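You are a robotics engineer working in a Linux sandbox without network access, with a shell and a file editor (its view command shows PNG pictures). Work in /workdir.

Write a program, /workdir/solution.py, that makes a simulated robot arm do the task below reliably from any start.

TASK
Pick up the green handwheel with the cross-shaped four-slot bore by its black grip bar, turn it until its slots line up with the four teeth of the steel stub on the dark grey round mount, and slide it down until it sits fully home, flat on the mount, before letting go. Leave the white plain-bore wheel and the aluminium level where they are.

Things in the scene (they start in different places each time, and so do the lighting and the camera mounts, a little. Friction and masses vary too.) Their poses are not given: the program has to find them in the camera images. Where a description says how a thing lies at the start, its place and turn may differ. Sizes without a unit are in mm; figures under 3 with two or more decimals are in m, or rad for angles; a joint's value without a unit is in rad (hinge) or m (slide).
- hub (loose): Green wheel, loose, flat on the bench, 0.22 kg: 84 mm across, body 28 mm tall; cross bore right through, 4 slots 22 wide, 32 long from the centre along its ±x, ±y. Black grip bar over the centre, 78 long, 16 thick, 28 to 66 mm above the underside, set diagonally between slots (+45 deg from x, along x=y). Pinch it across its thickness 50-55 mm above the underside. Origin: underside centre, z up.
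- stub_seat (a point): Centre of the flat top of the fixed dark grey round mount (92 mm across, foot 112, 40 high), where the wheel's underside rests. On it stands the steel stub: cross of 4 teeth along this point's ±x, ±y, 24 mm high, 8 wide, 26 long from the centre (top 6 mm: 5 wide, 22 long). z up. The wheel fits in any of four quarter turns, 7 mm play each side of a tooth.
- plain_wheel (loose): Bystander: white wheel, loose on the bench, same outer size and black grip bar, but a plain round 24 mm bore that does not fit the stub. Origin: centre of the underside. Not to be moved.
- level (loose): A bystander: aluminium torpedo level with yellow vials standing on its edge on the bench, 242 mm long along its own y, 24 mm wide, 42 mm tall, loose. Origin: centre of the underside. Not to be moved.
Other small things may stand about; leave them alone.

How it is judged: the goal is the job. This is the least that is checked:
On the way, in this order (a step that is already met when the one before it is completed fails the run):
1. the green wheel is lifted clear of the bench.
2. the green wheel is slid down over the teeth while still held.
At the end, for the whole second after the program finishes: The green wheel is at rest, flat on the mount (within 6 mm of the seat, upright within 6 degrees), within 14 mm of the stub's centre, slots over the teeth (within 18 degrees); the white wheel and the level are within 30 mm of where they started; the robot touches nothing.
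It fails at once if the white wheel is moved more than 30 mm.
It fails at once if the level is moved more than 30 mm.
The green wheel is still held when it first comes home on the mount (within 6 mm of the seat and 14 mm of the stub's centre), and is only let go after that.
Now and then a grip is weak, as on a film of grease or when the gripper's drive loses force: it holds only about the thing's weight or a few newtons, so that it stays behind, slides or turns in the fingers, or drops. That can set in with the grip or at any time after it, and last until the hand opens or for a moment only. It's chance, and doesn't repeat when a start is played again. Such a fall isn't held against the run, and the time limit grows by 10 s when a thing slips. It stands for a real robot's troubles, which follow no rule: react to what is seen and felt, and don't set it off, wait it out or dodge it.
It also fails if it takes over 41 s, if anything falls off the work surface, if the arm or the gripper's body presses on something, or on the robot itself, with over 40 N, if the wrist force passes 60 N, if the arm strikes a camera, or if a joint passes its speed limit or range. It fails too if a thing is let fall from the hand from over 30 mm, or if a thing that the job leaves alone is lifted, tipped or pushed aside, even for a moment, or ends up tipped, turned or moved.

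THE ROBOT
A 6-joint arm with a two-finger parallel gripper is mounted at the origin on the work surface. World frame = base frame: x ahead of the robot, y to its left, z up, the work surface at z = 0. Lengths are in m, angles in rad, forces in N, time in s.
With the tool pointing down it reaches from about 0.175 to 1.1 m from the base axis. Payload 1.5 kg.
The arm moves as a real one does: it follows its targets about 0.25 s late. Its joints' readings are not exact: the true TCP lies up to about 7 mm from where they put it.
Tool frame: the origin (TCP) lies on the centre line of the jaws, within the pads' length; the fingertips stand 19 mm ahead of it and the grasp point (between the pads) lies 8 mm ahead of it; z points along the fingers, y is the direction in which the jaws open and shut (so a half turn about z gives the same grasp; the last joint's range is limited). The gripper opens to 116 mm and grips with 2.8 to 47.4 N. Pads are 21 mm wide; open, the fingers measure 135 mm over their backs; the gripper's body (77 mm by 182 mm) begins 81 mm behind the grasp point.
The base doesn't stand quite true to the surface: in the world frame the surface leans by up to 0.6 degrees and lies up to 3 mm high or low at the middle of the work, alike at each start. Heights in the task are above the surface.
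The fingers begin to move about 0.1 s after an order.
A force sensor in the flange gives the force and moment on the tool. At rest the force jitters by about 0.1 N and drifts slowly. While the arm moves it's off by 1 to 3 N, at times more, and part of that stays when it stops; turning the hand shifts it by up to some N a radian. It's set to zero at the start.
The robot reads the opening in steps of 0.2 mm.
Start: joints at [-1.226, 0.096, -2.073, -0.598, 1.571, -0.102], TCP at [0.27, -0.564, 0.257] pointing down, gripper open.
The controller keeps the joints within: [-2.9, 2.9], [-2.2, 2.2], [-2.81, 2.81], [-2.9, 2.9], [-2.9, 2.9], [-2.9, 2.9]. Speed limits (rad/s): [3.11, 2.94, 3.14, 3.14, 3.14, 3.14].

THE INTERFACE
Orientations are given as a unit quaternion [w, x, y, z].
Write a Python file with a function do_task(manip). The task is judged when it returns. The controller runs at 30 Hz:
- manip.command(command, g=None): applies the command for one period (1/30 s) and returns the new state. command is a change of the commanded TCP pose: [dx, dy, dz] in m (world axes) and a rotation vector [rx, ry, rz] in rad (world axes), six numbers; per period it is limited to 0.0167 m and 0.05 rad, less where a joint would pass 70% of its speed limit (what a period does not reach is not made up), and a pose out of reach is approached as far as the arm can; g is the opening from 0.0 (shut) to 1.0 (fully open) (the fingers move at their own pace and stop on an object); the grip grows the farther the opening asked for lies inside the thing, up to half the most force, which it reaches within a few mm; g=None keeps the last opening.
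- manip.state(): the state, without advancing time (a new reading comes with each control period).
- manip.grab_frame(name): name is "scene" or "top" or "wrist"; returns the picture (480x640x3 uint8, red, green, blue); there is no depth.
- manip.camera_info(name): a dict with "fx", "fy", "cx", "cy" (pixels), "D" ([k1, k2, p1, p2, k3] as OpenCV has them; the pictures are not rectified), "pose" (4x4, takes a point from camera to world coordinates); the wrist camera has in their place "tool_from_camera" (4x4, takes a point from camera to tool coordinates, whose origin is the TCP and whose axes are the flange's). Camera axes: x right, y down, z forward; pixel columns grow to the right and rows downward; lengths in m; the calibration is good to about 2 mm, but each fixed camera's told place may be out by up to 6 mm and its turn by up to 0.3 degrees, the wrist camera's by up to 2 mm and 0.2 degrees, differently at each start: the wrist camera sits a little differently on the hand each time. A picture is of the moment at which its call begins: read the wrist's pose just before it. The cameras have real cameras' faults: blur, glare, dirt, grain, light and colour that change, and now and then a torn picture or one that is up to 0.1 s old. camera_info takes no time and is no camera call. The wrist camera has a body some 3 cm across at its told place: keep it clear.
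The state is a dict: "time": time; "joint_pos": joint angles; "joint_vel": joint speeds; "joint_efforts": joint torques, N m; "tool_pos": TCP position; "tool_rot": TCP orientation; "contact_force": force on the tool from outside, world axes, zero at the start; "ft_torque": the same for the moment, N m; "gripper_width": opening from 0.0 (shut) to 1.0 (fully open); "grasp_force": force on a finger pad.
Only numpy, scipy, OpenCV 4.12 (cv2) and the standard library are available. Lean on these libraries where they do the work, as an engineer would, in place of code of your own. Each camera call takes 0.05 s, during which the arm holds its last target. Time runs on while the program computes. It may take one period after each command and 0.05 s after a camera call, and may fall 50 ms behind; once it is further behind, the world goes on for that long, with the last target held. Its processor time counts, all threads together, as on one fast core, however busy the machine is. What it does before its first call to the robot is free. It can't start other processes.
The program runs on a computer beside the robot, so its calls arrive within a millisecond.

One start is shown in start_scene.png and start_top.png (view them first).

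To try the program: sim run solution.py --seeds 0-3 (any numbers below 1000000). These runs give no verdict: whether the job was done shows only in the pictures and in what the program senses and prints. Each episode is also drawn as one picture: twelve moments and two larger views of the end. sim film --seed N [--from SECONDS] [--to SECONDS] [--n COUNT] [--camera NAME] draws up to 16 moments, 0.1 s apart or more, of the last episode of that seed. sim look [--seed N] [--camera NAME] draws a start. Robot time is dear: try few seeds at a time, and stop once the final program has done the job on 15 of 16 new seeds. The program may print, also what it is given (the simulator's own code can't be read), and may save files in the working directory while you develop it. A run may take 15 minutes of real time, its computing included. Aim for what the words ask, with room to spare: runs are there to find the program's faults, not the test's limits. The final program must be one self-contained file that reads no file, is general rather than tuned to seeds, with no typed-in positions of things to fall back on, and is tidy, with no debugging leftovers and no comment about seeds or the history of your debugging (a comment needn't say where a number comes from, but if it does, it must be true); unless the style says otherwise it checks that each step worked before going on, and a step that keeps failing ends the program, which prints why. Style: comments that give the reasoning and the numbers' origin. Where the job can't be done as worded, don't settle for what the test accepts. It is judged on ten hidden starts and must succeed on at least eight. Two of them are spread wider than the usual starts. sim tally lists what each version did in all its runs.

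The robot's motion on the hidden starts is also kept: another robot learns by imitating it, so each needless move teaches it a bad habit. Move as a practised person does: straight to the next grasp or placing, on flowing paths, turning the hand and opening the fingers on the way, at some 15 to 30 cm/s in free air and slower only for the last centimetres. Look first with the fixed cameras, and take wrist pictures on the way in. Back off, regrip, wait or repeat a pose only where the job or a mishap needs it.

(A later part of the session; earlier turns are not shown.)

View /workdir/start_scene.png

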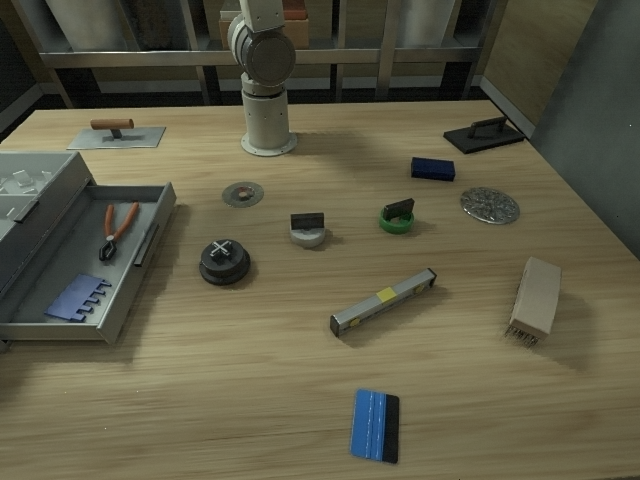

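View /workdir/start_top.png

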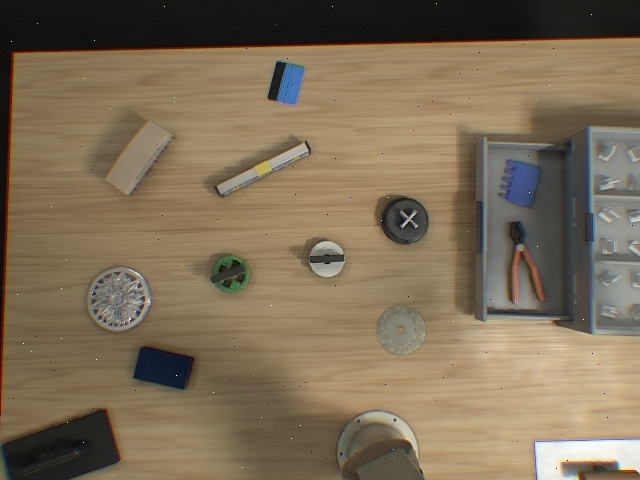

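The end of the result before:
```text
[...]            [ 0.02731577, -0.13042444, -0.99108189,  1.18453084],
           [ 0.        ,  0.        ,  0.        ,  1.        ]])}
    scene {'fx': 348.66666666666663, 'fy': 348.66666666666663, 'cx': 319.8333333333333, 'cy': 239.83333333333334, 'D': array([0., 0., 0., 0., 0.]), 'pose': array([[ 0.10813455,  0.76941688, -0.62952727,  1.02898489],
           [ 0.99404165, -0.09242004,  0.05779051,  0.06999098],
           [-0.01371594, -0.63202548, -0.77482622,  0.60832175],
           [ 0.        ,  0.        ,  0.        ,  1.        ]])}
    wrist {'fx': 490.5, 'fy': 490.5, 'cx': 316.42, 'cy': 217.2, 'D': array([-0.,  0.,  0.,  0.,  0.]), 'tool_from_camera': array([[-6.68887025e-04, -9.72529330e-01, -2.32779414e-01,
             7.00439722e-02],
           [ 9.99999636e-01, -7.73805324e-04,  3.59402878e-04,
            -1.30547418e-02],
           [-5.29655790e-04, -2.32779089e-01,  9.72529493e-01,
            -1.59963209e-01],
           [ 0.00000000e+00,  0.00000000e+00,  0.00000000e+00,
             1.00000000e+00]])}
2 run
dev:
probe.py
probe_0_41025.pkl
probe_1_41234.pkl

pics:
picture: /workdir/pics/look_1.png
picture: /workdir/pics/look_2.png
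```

```bash
cd /workdir; for s in 0 1 2 3 4 5 6 7 8 9 10 11; do for c in top scene; do p=$(sim look --seed $s --camera $c | sed 's/picture: //'); cp $p dev/look_${c}_$s.png; done; done; python3 -c "
import cv2,numpy as np
for c in ['top','scene']:
  ims=[cv2.imread(f'dev/look_{c}_{s}.png') for s in range(12)]
  print(ims[0].shape)
  cv2.imwrite(f'dev/m_{c}.png',np.vstack([np.hstack(ims[i*3:i*3+3]) for i in range(4)]))
"
```

View /workdir/dev/m_top.png

View /workdir/dev/m_scene.png

```text
(480, 640, 3)
(480, 640, 3)
```

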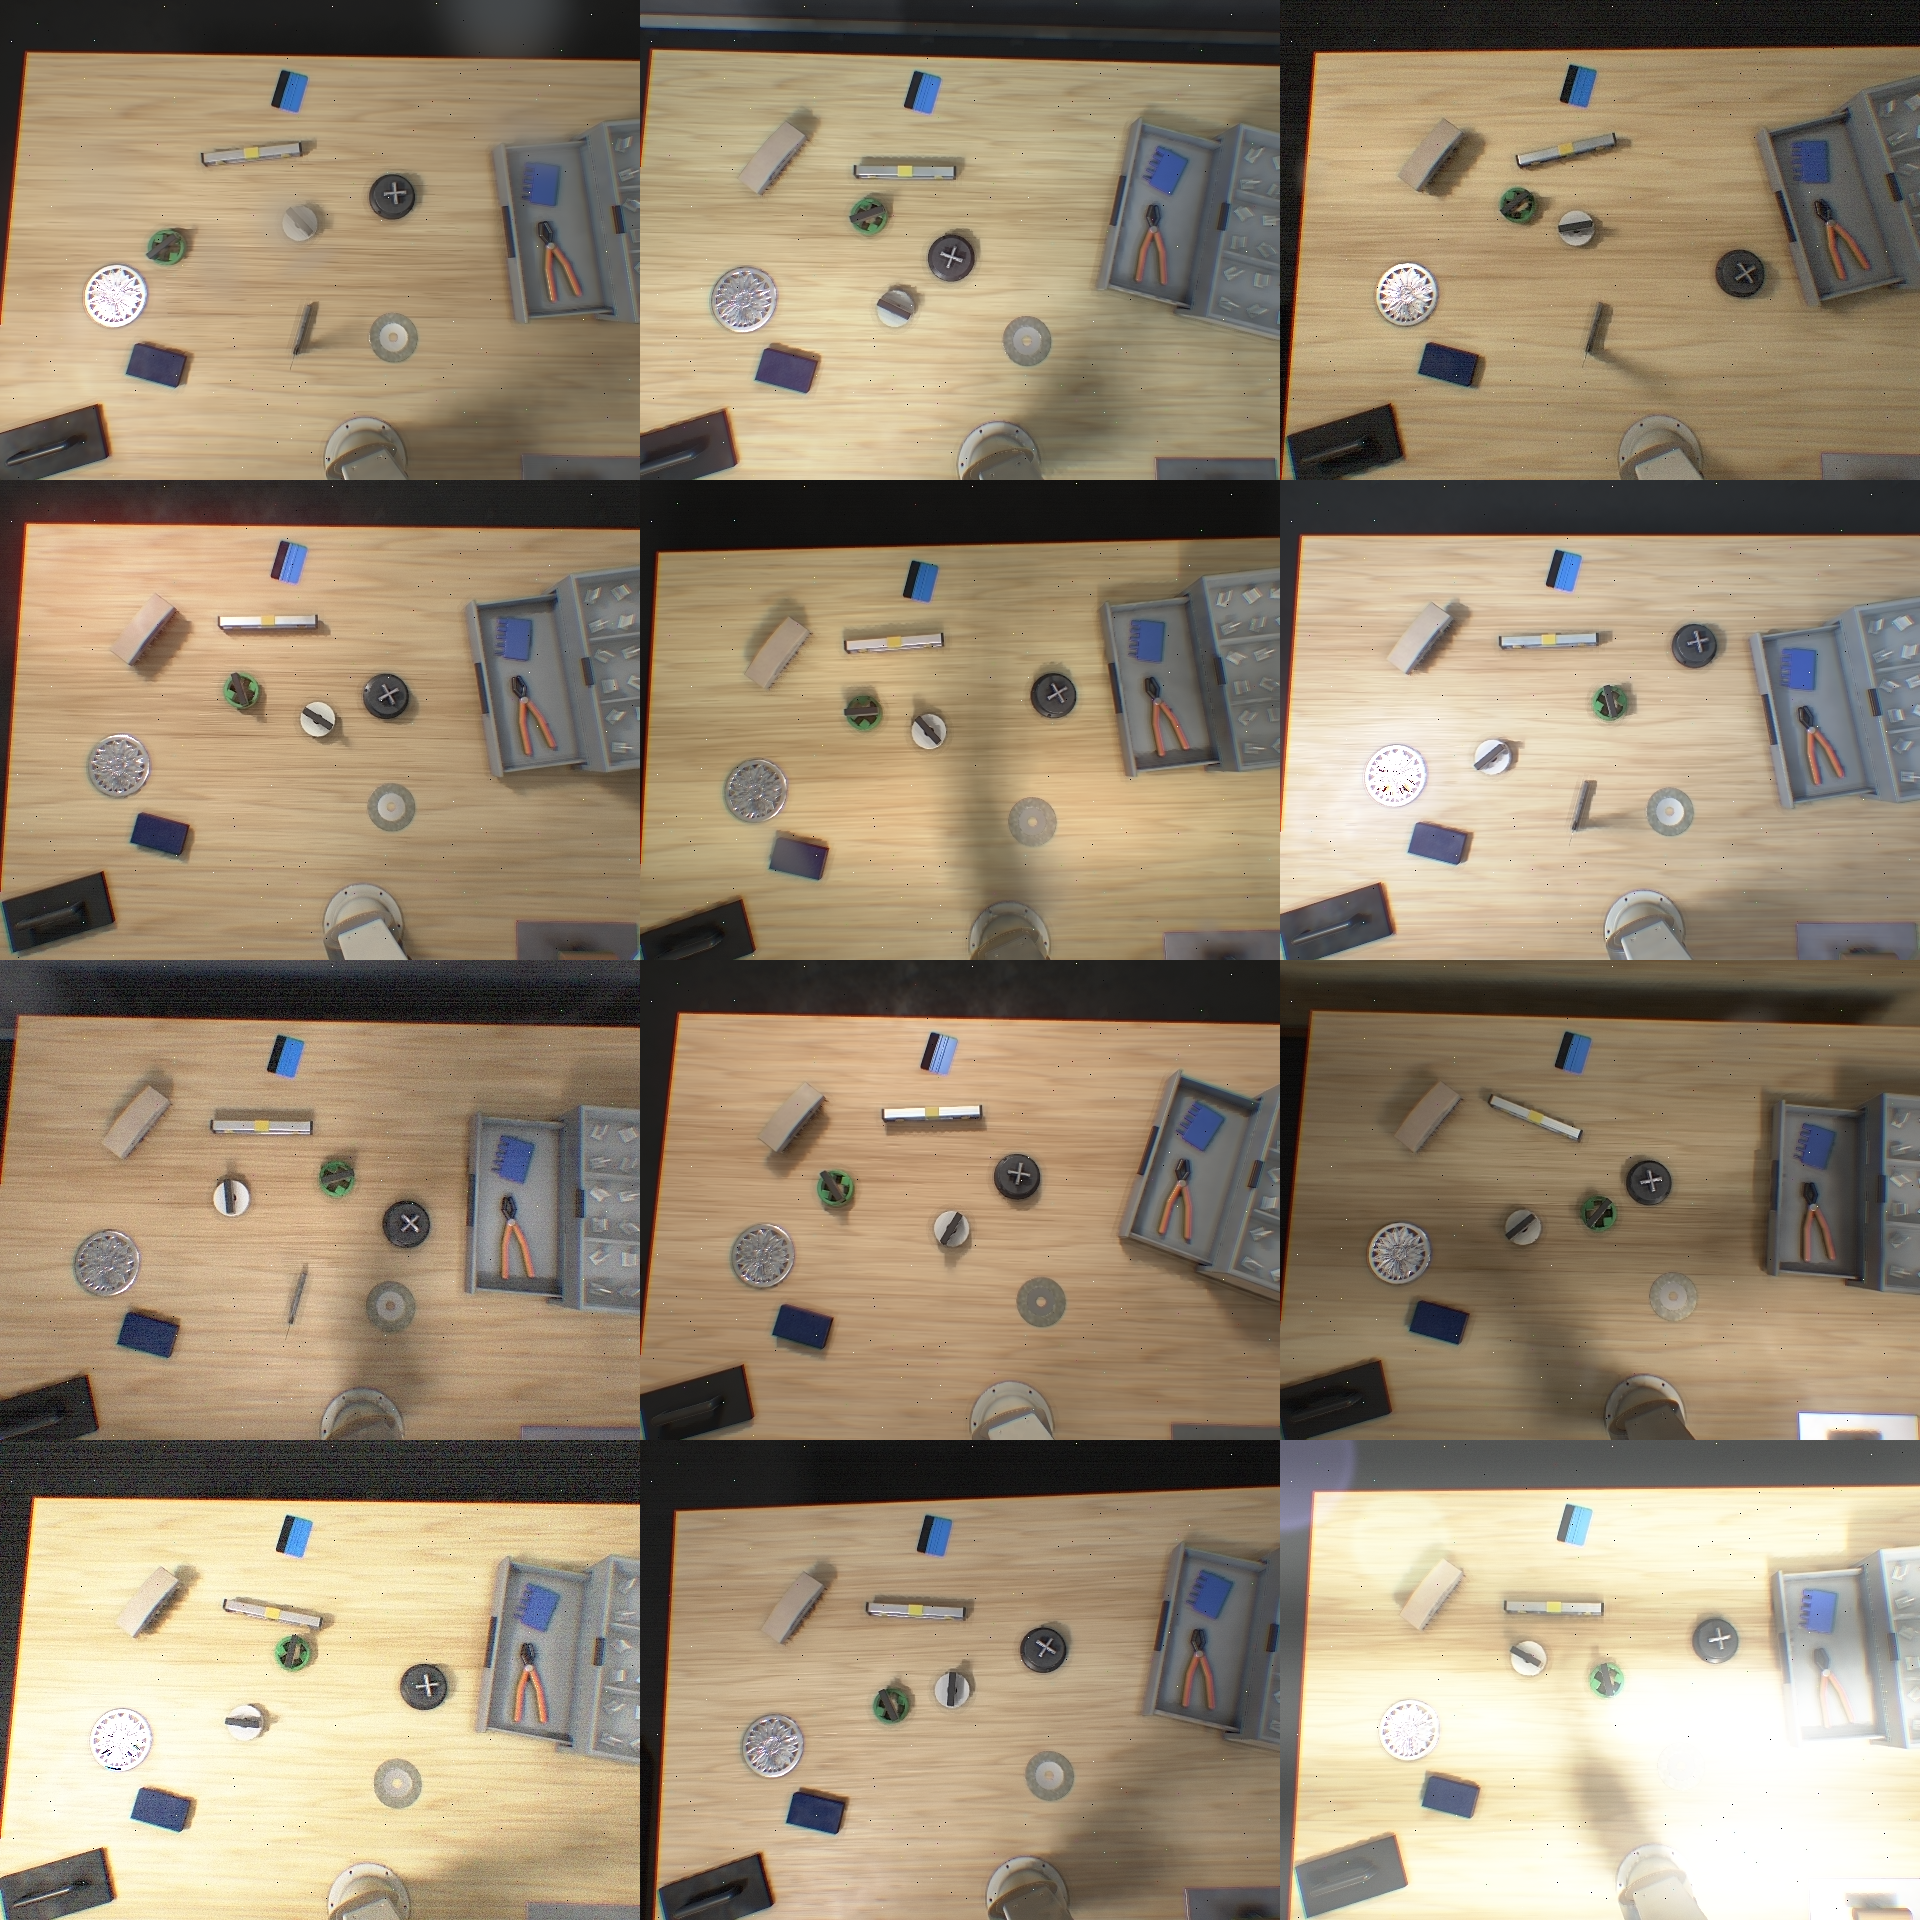

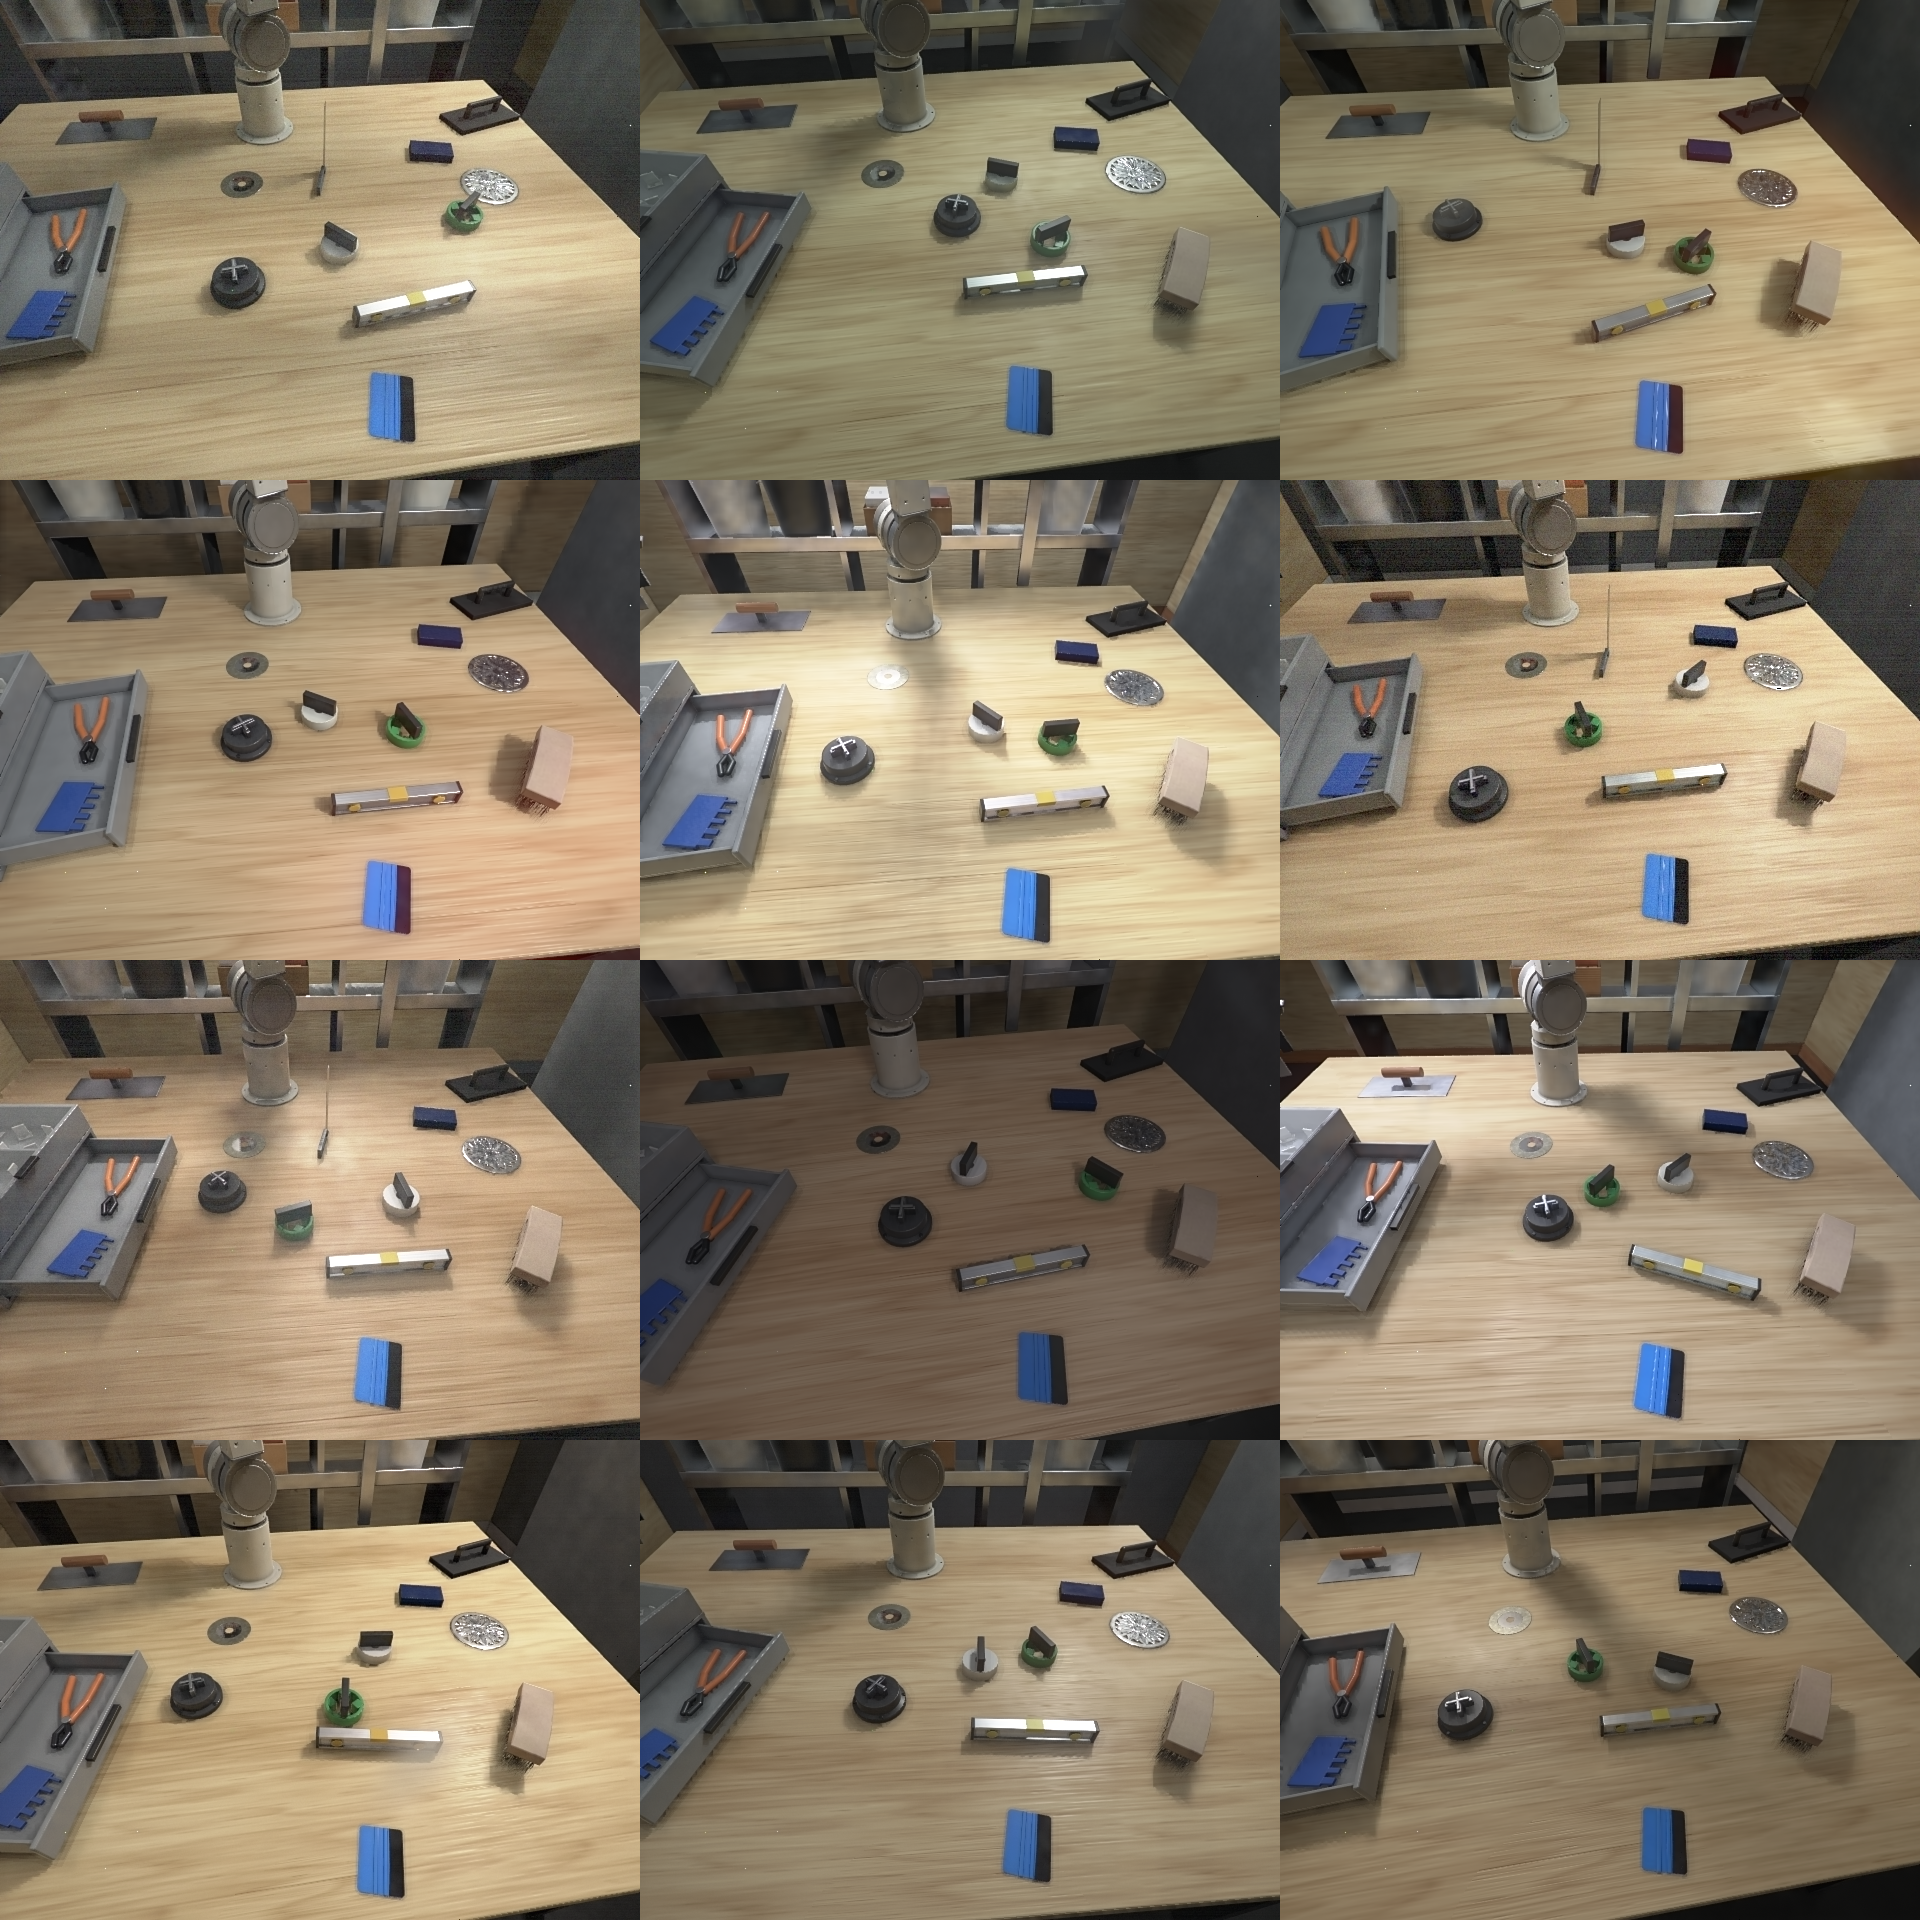

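```bash
cd /workdir; cat > dev/c.py <<'E'
import pickle,glob,cv2,numpy as np
def back(info,uv,z):
    T=info['pose'];d=T[:3,:3]@np.array([(uv[0]-info['cx'])/info['fx'],(uv[1]-info['cy'])/info['fy'],1]);return T[:3,3]+d*(z-T[2,3])/d[2]
d=pickle.load(open(glob.glob('dev/probe_0*')[0],'rb'))
for n,uv,z in [('hub',(166,246),.028),('mount',(393,196),.04),('sq',(297,350),0),('sq',(310,303),0.02),('drawer',(497,145),.06),('brush',(130,160),.06)]: print(n,back(d['top_info'],uv,z))
for z in [0.1,.15,.2]: print(back(d['scene_info'],(325,100),z))
print(back(d['scene_info'],(322,172),0))
ims=[]
for k in (0,1):
  d=pickle.load(open(glob.glob('dev/probe_%d*'%k)[0],'rb'))
  ims.append(np.hstack([d['wrist'][0],d['top'][0],d['top'][2]]))
cv2.imwrite('dev/v.png',np.vstack(ims)[:,:,::-1])
E
python3 dev/c.py
```

View /workdir/dev/v.png

```text
hub [0.4814938  0.47592595 0.028     ]
mount [ 0.60600705 -0.06302936  0.04      ]
sq [0.24005629 0.16162812 0.        ]
sq [0.35123495 0.13196744 0.02      ]
drawer [ 0.72819097 -0.30813306  0.06      ]
brush [0.68185968 0.56137509 0.06      ]
[0.01090086 0.19579865 0.1       ]
[0.11269452 0.18136974 0.15      ]
[0.21448818 0.16694083 0.2       ]
[0.23910961 0.15816369 0.        ]
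```

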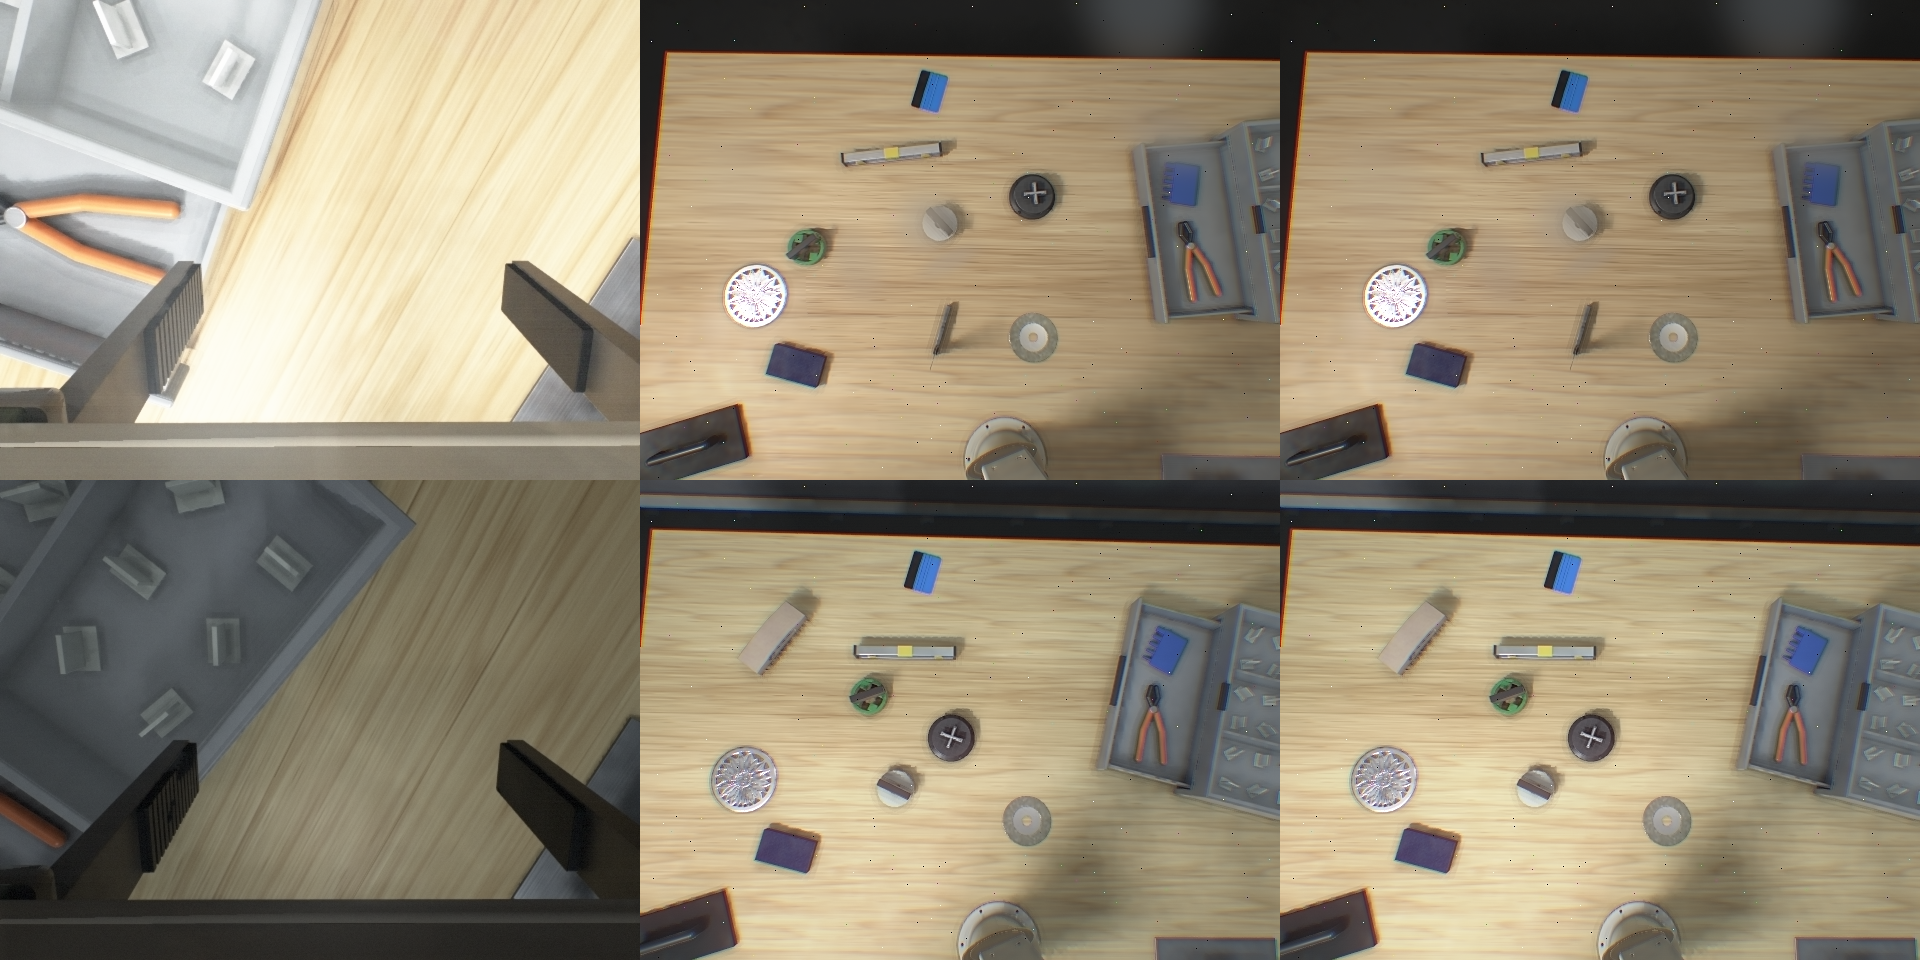

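```bash
cd /workdir; time (for s in $(seq 12 59); do for c in top scene; do p=$(sim look --seed $s --camera $c | sed 's/picture: //'); mv $p dev/look_${c}_$s.png; done; done)
cat > dev/reg.py <<'E'
import pickle,glob,cv2,numpy as np
refs=[pickle.load(open(glob.glob('dev/probe_%d*'%k)[0],'rb')) for k in (0,1)]
sift=cv2.SIFT_create(contrastThreshold=0.01)
def feat(im):
    g=cv2.createCLAHE(2,(8,8)).apply(cv2.medianBlur(cv2.cvtColor(im,cv2.COLOR_RGB2GRAY),3));return sift.detectAndCompute(g,None)
out={}
for c in ['top','scene']:
    R=[]
    for d in refs:
        k,de=feat(d[c][0]);info=d[c+'_info'];T=info['pose'];uv=np.array([p.pt for p in k])
        r=np.c_[(uv[:,0]-info['cx'])/info['fx'],(uv[:,1]-info['cy'])/info['fy'],np.ones(len(uv))]@T[:3,:3].T
        P=T[:3,3]+r*((0.004-T[2,3])/r[:,2])[:,None]; ok=(P[:,0]>-.2)&(P[:,0]<1.05)&(P[:,1]<.85)&((P[:,1]>-.28)|(P[:,0]<.2))
        R.append((P[ok],de[ok],uv[ok]))
    K=np.array([[info['fx'],0,info['cx']],[0,info['fy'],info['cy']],[0,0,1]])
    for s in range(60):
        im=cv2.imread(f'dev/look_{c}_{s}.png')[:,:,::-1].copy();k,de=feat(im);A=[];B=[]
        for P,d0,uv in R:
            for m,n in cv2.BFMatcher().knnMatch(d0,de,k=2):
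                if m.distance<.85*n.distance and np.linalg.norm(uv[m.queryIdx]-k[m.trainIdx].pt)<60:A.append(P[m.queryIdx]);B.append(k[m.trainIdx].pt)
        ok,rv,tv,inl=cv2.solvePnPRansac(np.array(A),np.array(B),K,None,reprojectionError=3,iterationsCount=2000,flags=cv2.SOLVEPNP_SQPNP)
        M=np.eye(4);M[:3,:3]=cv2.Rodrigues(rv)[0];M[:3,3]=tv.ravel();M=np.linalg.inv(M)
        out[s,c]=(im,dict(info,pose=M));print(c,s,len(inl),M[:3,3].round(2),end='; ')
pickle.dump(out,open('dev/looks.pkl','wb'))
E
python3 dev/reg.py
```

```bash
cd /workdir; cat > dev/rec.py <<'E'
# development only: fly over roughly known places and record wrist frames and states
import numpy as np, cv2, pickle, glob
from scipy.spatial.transform import Rotation as Rot
def do_task(manip):
    s=manip.state(); log=[]; fr=[]
    top=manip.grab_frame('top'); info=manip.camera_info('top')
    def back(uv,z):
        T=info['pose'];d=T[:3,:3]@np.array([(uv[0]-info['cx'])/info['fx'],(uv[1]-info['cy'])/info['fy'],1]);return T[:3,3]+d*(z-T[2,3])/d[2]
    hub=back((228.5,214.5),.028); mount=back((312,257),.04)
    a,b=back((212,220),.066),back((244,208),.066); yaw=np.arctan2(*(b-a)[1::-1]); yaw=(yaw+np.pi/2)%np.pi-np.pi/2
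    print(hub,mount,yaw)
    cur=np.r_[s['tool_pos'],-1.124]
    def go(goal,T,g,every=8):
        nonlocal cur
        c0=cur.copy();n=int(T*30)
        for i in range(1,n+1):
            u=i/n;u=u*u*(3-2*u);p=c0+(np.array(goal)-c0)*u;d=p-cur;cur=p
            s=manip.command([d[0],d[1],d[2],0,0,d[3]],g);log.append((cur.copy(),s))
            if i%every==0:
                s=manip.state();im=manip.grab_frame('wrist');fr.append((s,im,manip.state()))
    go([hub[0],hub[1],.15,yaw],3.5,.5); go(cur,.7,.5,10)
    go([hub[0],hub[1],.075,yaw],1,.5); go(cur,.7,.5,10)
    go([hub[0],hub[1],.15,yaw],.7,.5,100)
    go([mount[0],mount[1],.15,yaw],1.2,.14);go(cur,.7,.14,10)
    pickle.dump(dict(log=log,fr=fr,info=manip.camera_info('wrist'),hub=hub,mount=mount,yaw=yaw),open('/workdir/dev/rec.pkl','wb'))
E
sim run dev/rec.py --seeds 1; python3 -c "
import pickle,cv2,numpy as np
d=pickle.load(open('dev/rec.pkl','rb'));f=d['fr'];print(len(f))
ims=[f[i][1] for i in [5,6,7,8,9,11,14,17,19,21,22,-1]]
cv2.imwrite('dev/v.png',np.vstack([np.hstack(ims[i*3:i*3+3]) for i in range(4)])[:,:,::-1])
np.set_printoptions(precision=4,suppress=True,linewidth=200)
for c,s in d['log'][::5]: print(round(s['time'],3),c,s['tool_pos']-c[:3],s['contact_force'].round(2),round(s['gripper_width'],3))
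"
```

View /workdir/dev/v.png

```text
top 0 832 [0.41 0.12 1.2 ]; top 1 747 [0.41 0.14 1.18]; top 2 11 [ 0.32 -0.22  1.05]; top 3 11 [ 0.53 -0.13  1.2 ]; top 4 12 [0.37 0.41 1.19]; top 5 19 [0.41 0.42 1.23]; top 6 19 [0.58 0.18 1.19]; top 7 22 [0.34 0.14 1.18]; top 8 27 [0.39 0.02 1.18]; top 9 17 [0.51 0.15 1.19]; top 10 40 [0.43 0.26 1.25]; top 11 22 [0.55 0.15 1.23]; top 12 18 [ 0.45 -0.07  1.18]; top 13 23 [0.48 0.1  1.16]; top 14 12 [0.63 0.11 1.19]; top 15 21 [0.57 0.17 1.21]; top 16 14 [ 0.59 -0.08  1.24]; top 17 41 [0.51 0.13 1.19]; top 18 20 [ 0.59 -0.13  1.11]; top 19 11 [0.45 0.13 1.21]; top 20 16 [0.47 0.14 1.23]; top 21 7 [ 0.55 -0.05  1.04]; top 22 11 [0.54 0.08 1.22]; top 23 11 [0.54 0.14 1.2 ]; top 24 24 [0.6  0.05 1.23]; top 25 14 [0.44 0.63 1.15]; top 26 14 [0.37 0.62 1.04]; top 27 11 [0.52 0.17 1.2 ]; top 28 15 [ 0.48 -0.05  1.15]; top 29 19 [0.55 0.02 1.15]; top 30 11 [0.57 0.13 1.2 ]; top 31 9 [0.07 0.79 1.29]; top 32 14 [0.4  0.12 1.19]; top 33 34 [0.49 0.16 1.2 ]; top 34 16 [0.65 0.18 1.24]; top 35 19 [0.49 0.14 1.23]; top 36 12 [0.47 0.29 1.3 ]; top 37 19 [0.49 0.26 1.14]; top 38 21 [0.47 0.17 1.22]; top 39 17 [0.55 0.14 1.19]; top 40 32 [0.47 0.16 1.19]; top 41 9 [0.51 0.27 1.24]; top 42 26 [0.6  0.15 1.23]; top 43 52 [0.39 0.14 1.19]; top 44 16 [0.51 0.22 1.2 ]; top 45 41 [0.49 0.13 1.22]; top 46 15 [0.29 0.05 1.13]; top 47 14 [0.58 0.18 1.2 ]; top 48 23 [0.45 0.19 1.2 ]; top 49 11 [0.55 0.   1.15]; top 50 27 [0.54 0.12 1.22]; top 51 49 [0.53 0.11 1.16]; top 52 9 [0.38 0.41 1.13]; top 53 17 [0.65 0.27 1.2 ]; top 54 32 [0.56 0.17 1.21]; top 55 22 [0.44 0.11 1.2 ]; top 56 44 [0.48 0.12 1.21]; top 57 17 [0.62 0.15 1.15]; top 58 11 [0.5  0.18 1.17]; top 59 10 [1.46 0.58 1.05]; scene 0 252 [1.05 0.05 0.61]; scene 1 477 [1.04 0.08 0.61]; scene 2 18 [1.04 0.1  0.56]; scene 3 14 [1.07 0.07 0.56]; scene 4 9 [1.08 0.08 0.55]; scene 5 34 [1.06 0.07 0.6 ]; scene 6 17 [1.08 0.17 0.64]; scene 7 13 [1.04 0.06 0.55]; scene 8 23 [1.06 0.13 0.64]; scene 9 34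 [1.05 0.12 0.65]; scene 10 30 [1.07 0.1  0.58]; scene 11 63 [1.06 0.09 0.6 ]; scene 12 10 [1.1  0.12 0.64]; scene 13 31 [1.07 0.12 0.51]; scene 14 7 [1.09 0.04 0.51]; scene 15 31 [1.05 0.07 0.55]; scene 16 11 [1.04 0.12 0.61]; scene 17 27 [1.08 0.12 0.55]; scene 18 13 [1.11 0.14 0.56]; scene 19 11 [1.07 0.08 0.56]; scene 20 7 [1.   0.04 0.59]; scene 21 13 [1.09 0.12 0.56]; scene 22 13 [1.11 0.12 0.64]; scene 23 13 [ 1.11 -0.01  0.53]; scene 24 28 [1.08 0.12 0.56]; scene 25 16 [1.06 0.1  0.57]; scene 26 29 [1.06 0.08 0.55]; scene 27 14 [1.06 0.09 0.56]; scene 28 12 [1.1 0.1 0.6]; scene 29 13 [1.08 0.08 0.56]; scene 30 12 [1.08 0.05 0.46]; scene 31 10 [1.07 0.09 0.6 ]; scene 32 29 [1.07 0.05 0.57]; scene 33 25 [1.06 0.1  0.61]; scene 34 10 [1.09 0.09 0.57]; scene 35 23 [1.05 0.1  0.62]; scene 36 18 [1.05 0.09 0.57]; scene 37 36 [1.06 0.09 0.63]; scene 38 11 [1.05 0.06 0.58]; scene 39 11 [1.1  0.04 0.54]; scene 40 31 [1.06 0.07 0.56]; scene 41 15 [1.05 0.08 0.54]; scene 42 18 [1.08 0.08 0.53]; scene 43 28 [1.06 0.06 0.57]; scene 44 21 [1.08 0.1  0.62]; scene 45 43 [1.07 0.09 0.6 ]; scene 46 14 [1.04 0.11 0.66]; scene 47 10 [1.06 0.12 0.59]; scene 48 17 [1.07 0.1  0.61]; scene 49 6 [1.04 0.15 0.51]; scene 50 9 [1.06 0.07 0.61]; scene 51 30 [1.07 0.11 0.56]; scene 52 18 [1.1  0.13 0.52]; scene 53 8 [1.08 0.11 0.64]; scene 54 84 [1.05 0.08 0.61]; scene 55 52 [1.05 0.14 0.64]; scene 56 60 [1.04 0.06 0.62]; scene 57 19 [1.08 0.13 0.64]; scene 58 23 [1.11 0.13 0.45]; scene 59 15 [1.07 0.09 0.53]; 

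real	2m18.320s
user	0m2.981s
sys	0m0.692s
```

```text
seed 1: ran (11.15 s)
  peaks (forces smoothed over 0.04 s; joint_speed as a share of its limit): {'wrist_N': 0.93, 'joint_speed': 0.27}
  printed:
    [0.55927526 0.3170037  0.028     ] [0.46201979 0.11932101 0.04      ] -1.186831609809675
seed 1 drawn, picture: /workdir/pics/film_3_1.png
1 run
26
0.083 [ 0.2699 -0.563   0.2567 -1.124 ] [-0.0001 -0.0002  0.    ] [-0.13  0.16 -0.1 ] 1.001
0.25 [ 0.2726 -0.5549  0.2557 -1.1246] [-0.0027 -0.0083  0.001 ] [-0.05 -0.   -0.32] 0.93
0.467 [ 0.2787 -0.5363  0.2534 -1.1259] [-0.0072 -0.0201  0.0025] [-0.1   0.09  0.29] 0.691
0.633 [ 0.288  -0.5081  0.25   -1.1279] [-0.0112 -0.0341  0.0046] [-0.4  -0.23 -0.5 ] 0.521
0.85 [ 0.3    -0.4717  0.2456 -1.1305] [-0.0134 -0.0423  0.006 ] [-0.53 -0.78  0.06] 0.499
1.067 [ 0.3143 -0.428   0.2403 -1.1336] [-0.0144 -0.0467  0.0067] [-0.67 -0.13 -0.01] 0.499
1.233 [ 0.3307 -0.3784  0.2343 -1.1372] [-0.0194 -0.0631  0.0089] [-0.6  -0.24  0.04] 0.499
1.45 [ 0.3486 -0.3238  0.2277 -1.1411] [-0.0198 -0.0644  0.009 ] [ 0.85  0.39 -0.5 ] 0.499
1.667 [ 0.3678 -0.2654  0.2206 -1.1453] [-0.0188 -0.0634  0.009 ] [-0.94  1.17 -0.15] 0.499
1.833 [ 0.3878 -0.2044  0.2132 -1.1496] [-0.0238 -0.0781  0.0107] [-0.33 -0.24  1.44] 0.499
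2.05 [ 0.4084 -0.142   0.2056 -1.1541] [-0.0219 -0.0732  0.0099] [-0.2   0.21  0.21] 0.499
2.217 [ 0.429  -0.0792  0.198  -1.1586] [-0.0258 -0.0857  0.0117] [ 0.55 -0.45 -1.07] 0.499
2.433 [ 0.4494 -0.0172  0.1905 -1.163 ] [-0.0236 -0.0797  0.0136] [-0.8  -1.51  0.39] 0.499
2.65 [ 0.4692  0.0429  0.1832 -1.1673] [-0.0262 -0.0695  0.0072] [0.13 0.59 0.57] 0.499
2.817 [ 0.4879  0.0999  0.1763 -1.1713] [-0.0292 -0.0784  0.0088] [-0.99 -0.99  1.14] 0.499
3.033 [ 0.5052  0.1527  0.1699 -1.1751] [-0.0259 -0.0679  0.0079] [ 0.37 -0.44 -0.2 ] 0.499
3.25 [ 0.5208  0.2001  0.1642 -1.1785] [-0.0224 -0.0567  0.007 ] [ 0.5   0.95 -0.99] 0.499
3.417 [ 0.5343  0.241   0.1592 -1.1814] [-0.0234 -0.0584  0.0072] [ 0.65 -0.05  0.68] 0.499
3.633 [ 0.5452  0.2742  0.1552 -1.1838] [-0.0188 -0.0443  0.0058] [ 0.1  -0.17 -0.99] 0.499
3.8 [ 0.5533  0.2987  0.1522 -1.1855] [-0.0149 -0.0393  0.0058] [ 0.36 -0.33 -0.01] 0.499
4.017 [ 0.558   0.3133  0.1505 -1.1866] [-0.0065 -0.0229  0.0045] [-0.62  0.04 -0.45] 0.499
4.233 [ 0.5593  0.317   0.15   -1.1868] [-0.002  -0.0086  0.0022] [-0.06 -0.61 -0.26] 0.499
4.4 [ 0.5593  0.317   0.15   -1.1868] [-0.0004 -0.0031  0.0013] [-0.64 -0.23  0.17] 0.499
4.617 [ 0.5593  0.317   0.15   -1.1868] [ 0.     -0.0012  0.0011] [-0.42 -0.56 -0.13] 0.499
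4.783 [ 0.5593  0.317   0.15   -1.1868] [ 0.0002 -0.0008  0.0009] [-0.4  -0.29 -0.27] 0.499
5.0 [ 0.5593  0.317   0.15   -1.1868] [ 0.0002 -0.0005  0.0008] [-0.54 -0.69  0.05] 0.499
5.167 [ 0.5593  0.317   0.1444 -1.1868] [ 0.0001 -0.0005  0.0061] [-0.51 -0.36  0.18] 0.499
5.383 [ 0.5593  0.317   0.1306 -1.1868] [ 0.0006 -0.0002  0.0144] [-0.53 -0.38  0.26] 0.499
5.55 [ 0.5593  0.317   0.1125 -1.1868] [0.0031 0.0009 0.025 ] [ 0.2  -0.19  0.82] 0.499
5.767 [ 0.5593  0.317   0.0944 -1.1868] [0.0012 0.0001 0.0226] [-0.51  0.05 -0.01] 0.499
5.983 [ 0.5593  0.317   0.0806 -1.1868] [ 0.0005 -0.0003  0.0169] [-1.39 -0.68 -0.02] 0.499
6.15 [ 0.5593  0.317   0.075  -1.1868] [ 0.0001 -0.0004  0.0107] [-0.31  0.12  0.02] 0.499
6.317 [ 0.5593  0.317   0.075  -1.1868] [ 0.0001 -0.0005  0.004 ] [-0.72 -0.07 -0.33] 0.499
6.483 [ 0.5593  0.317   0.075  -1.1868] [ 0.0002 -0.0004  0.002 ] [-0.24 -0.07  0.06] 0.499
6.7 [ 0.5593  0.317   0.075  -1.1868] [ 0.0003 -0.0004  0.0014] [-0.36 -0.2   0.29] 0.499
6.867 [ 0.5593  0.317   0.075  -1.1868] [ 0.0002 -0.0004  0.001 ] [-0.13  0.07  0.19] 0.499
7.083 [ 0.5593  0.317   0.0821 -1.1868] [ 0.0002 -0.0004 -0.0062] [-0.14 -0.02  0.64] 0.499
7.25 [ 0.5593  0.317   0.1045 -1.1868] [-0.0003 -0.0006 -0.0267] [-0.45 -0.21 -0.8 ] 0.499
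7.417 [ 0.5593  0.317   0.1306 -1.1868] [-0.0017 -0.0012 -0.036 ] [-0.5  -0.31 -0.68] 0.499
7.583 [ 0.5593  0.317   0.1481 -1.1868] [-0.0029 -0.0018 -0.03  ] [-0.77 -0.3  -0.35] 0.499
7.75 [ 0.5574  0.3131  0.15   -1.1868] [ 0.0018  0.0033 -0.0103] [-0.36 -1.03  1.06] 0.499
7.917 [ 0.547   0.2921  0.15   -1.1868] [ 0.0121  0.0243 -0.0003] [-0.72  0.12  0.17] 0.359
8.133 [ 0.5304  0.2583  0.15   -1.1868] [0.0186 0.0393 0.0012] [0.44 0.85 0.03] 0.152
8.35 [ 0.5106  0.2182  0.15   -1.1868] [ 0.0202  0.0419 -0.    ] [-0.93  0.   -0.11] 0.141
8.517 [ 0.4909  0.178   0.15   -1.1868] [0.0256 0.0518 0.0005] [-0.63  0.68  0.05] 0.139
8.733 [ 0.4743  0.1443  0.15   -1.1868] [0.0205 0.0418 0.0004] [ 0.39 -0.18 -0.58] 0.139
8.95 [ 0.4639  0.1232  0.15   -1.1868] [0.013  0.026  0.0007] [-0.7  -0.14 -0.53] 0.139
9.117 [ 0.462   0.1193  0.15   -1.1868] [0.006  0.0113 0.0009] [-0.59 -0.44  0.3 ] 0.139
9.283 [ 0.462   0.1193  0.15   -1.1868] [0.0021 0.0033 0.0008] [-0.07  0.43 -0.08] 0.139
9.5 [ 0.462   0.1193  0.15   -1.1868] [0.0007 0.0006 0.0007] [-0.1   0.24 -0.15] 0.139
9.667 [ 0.462   0.1193  0.15   -1.1868] [0.0003 0.0001 0.0007] [-0.05  0.29  0.03] 0.139
```

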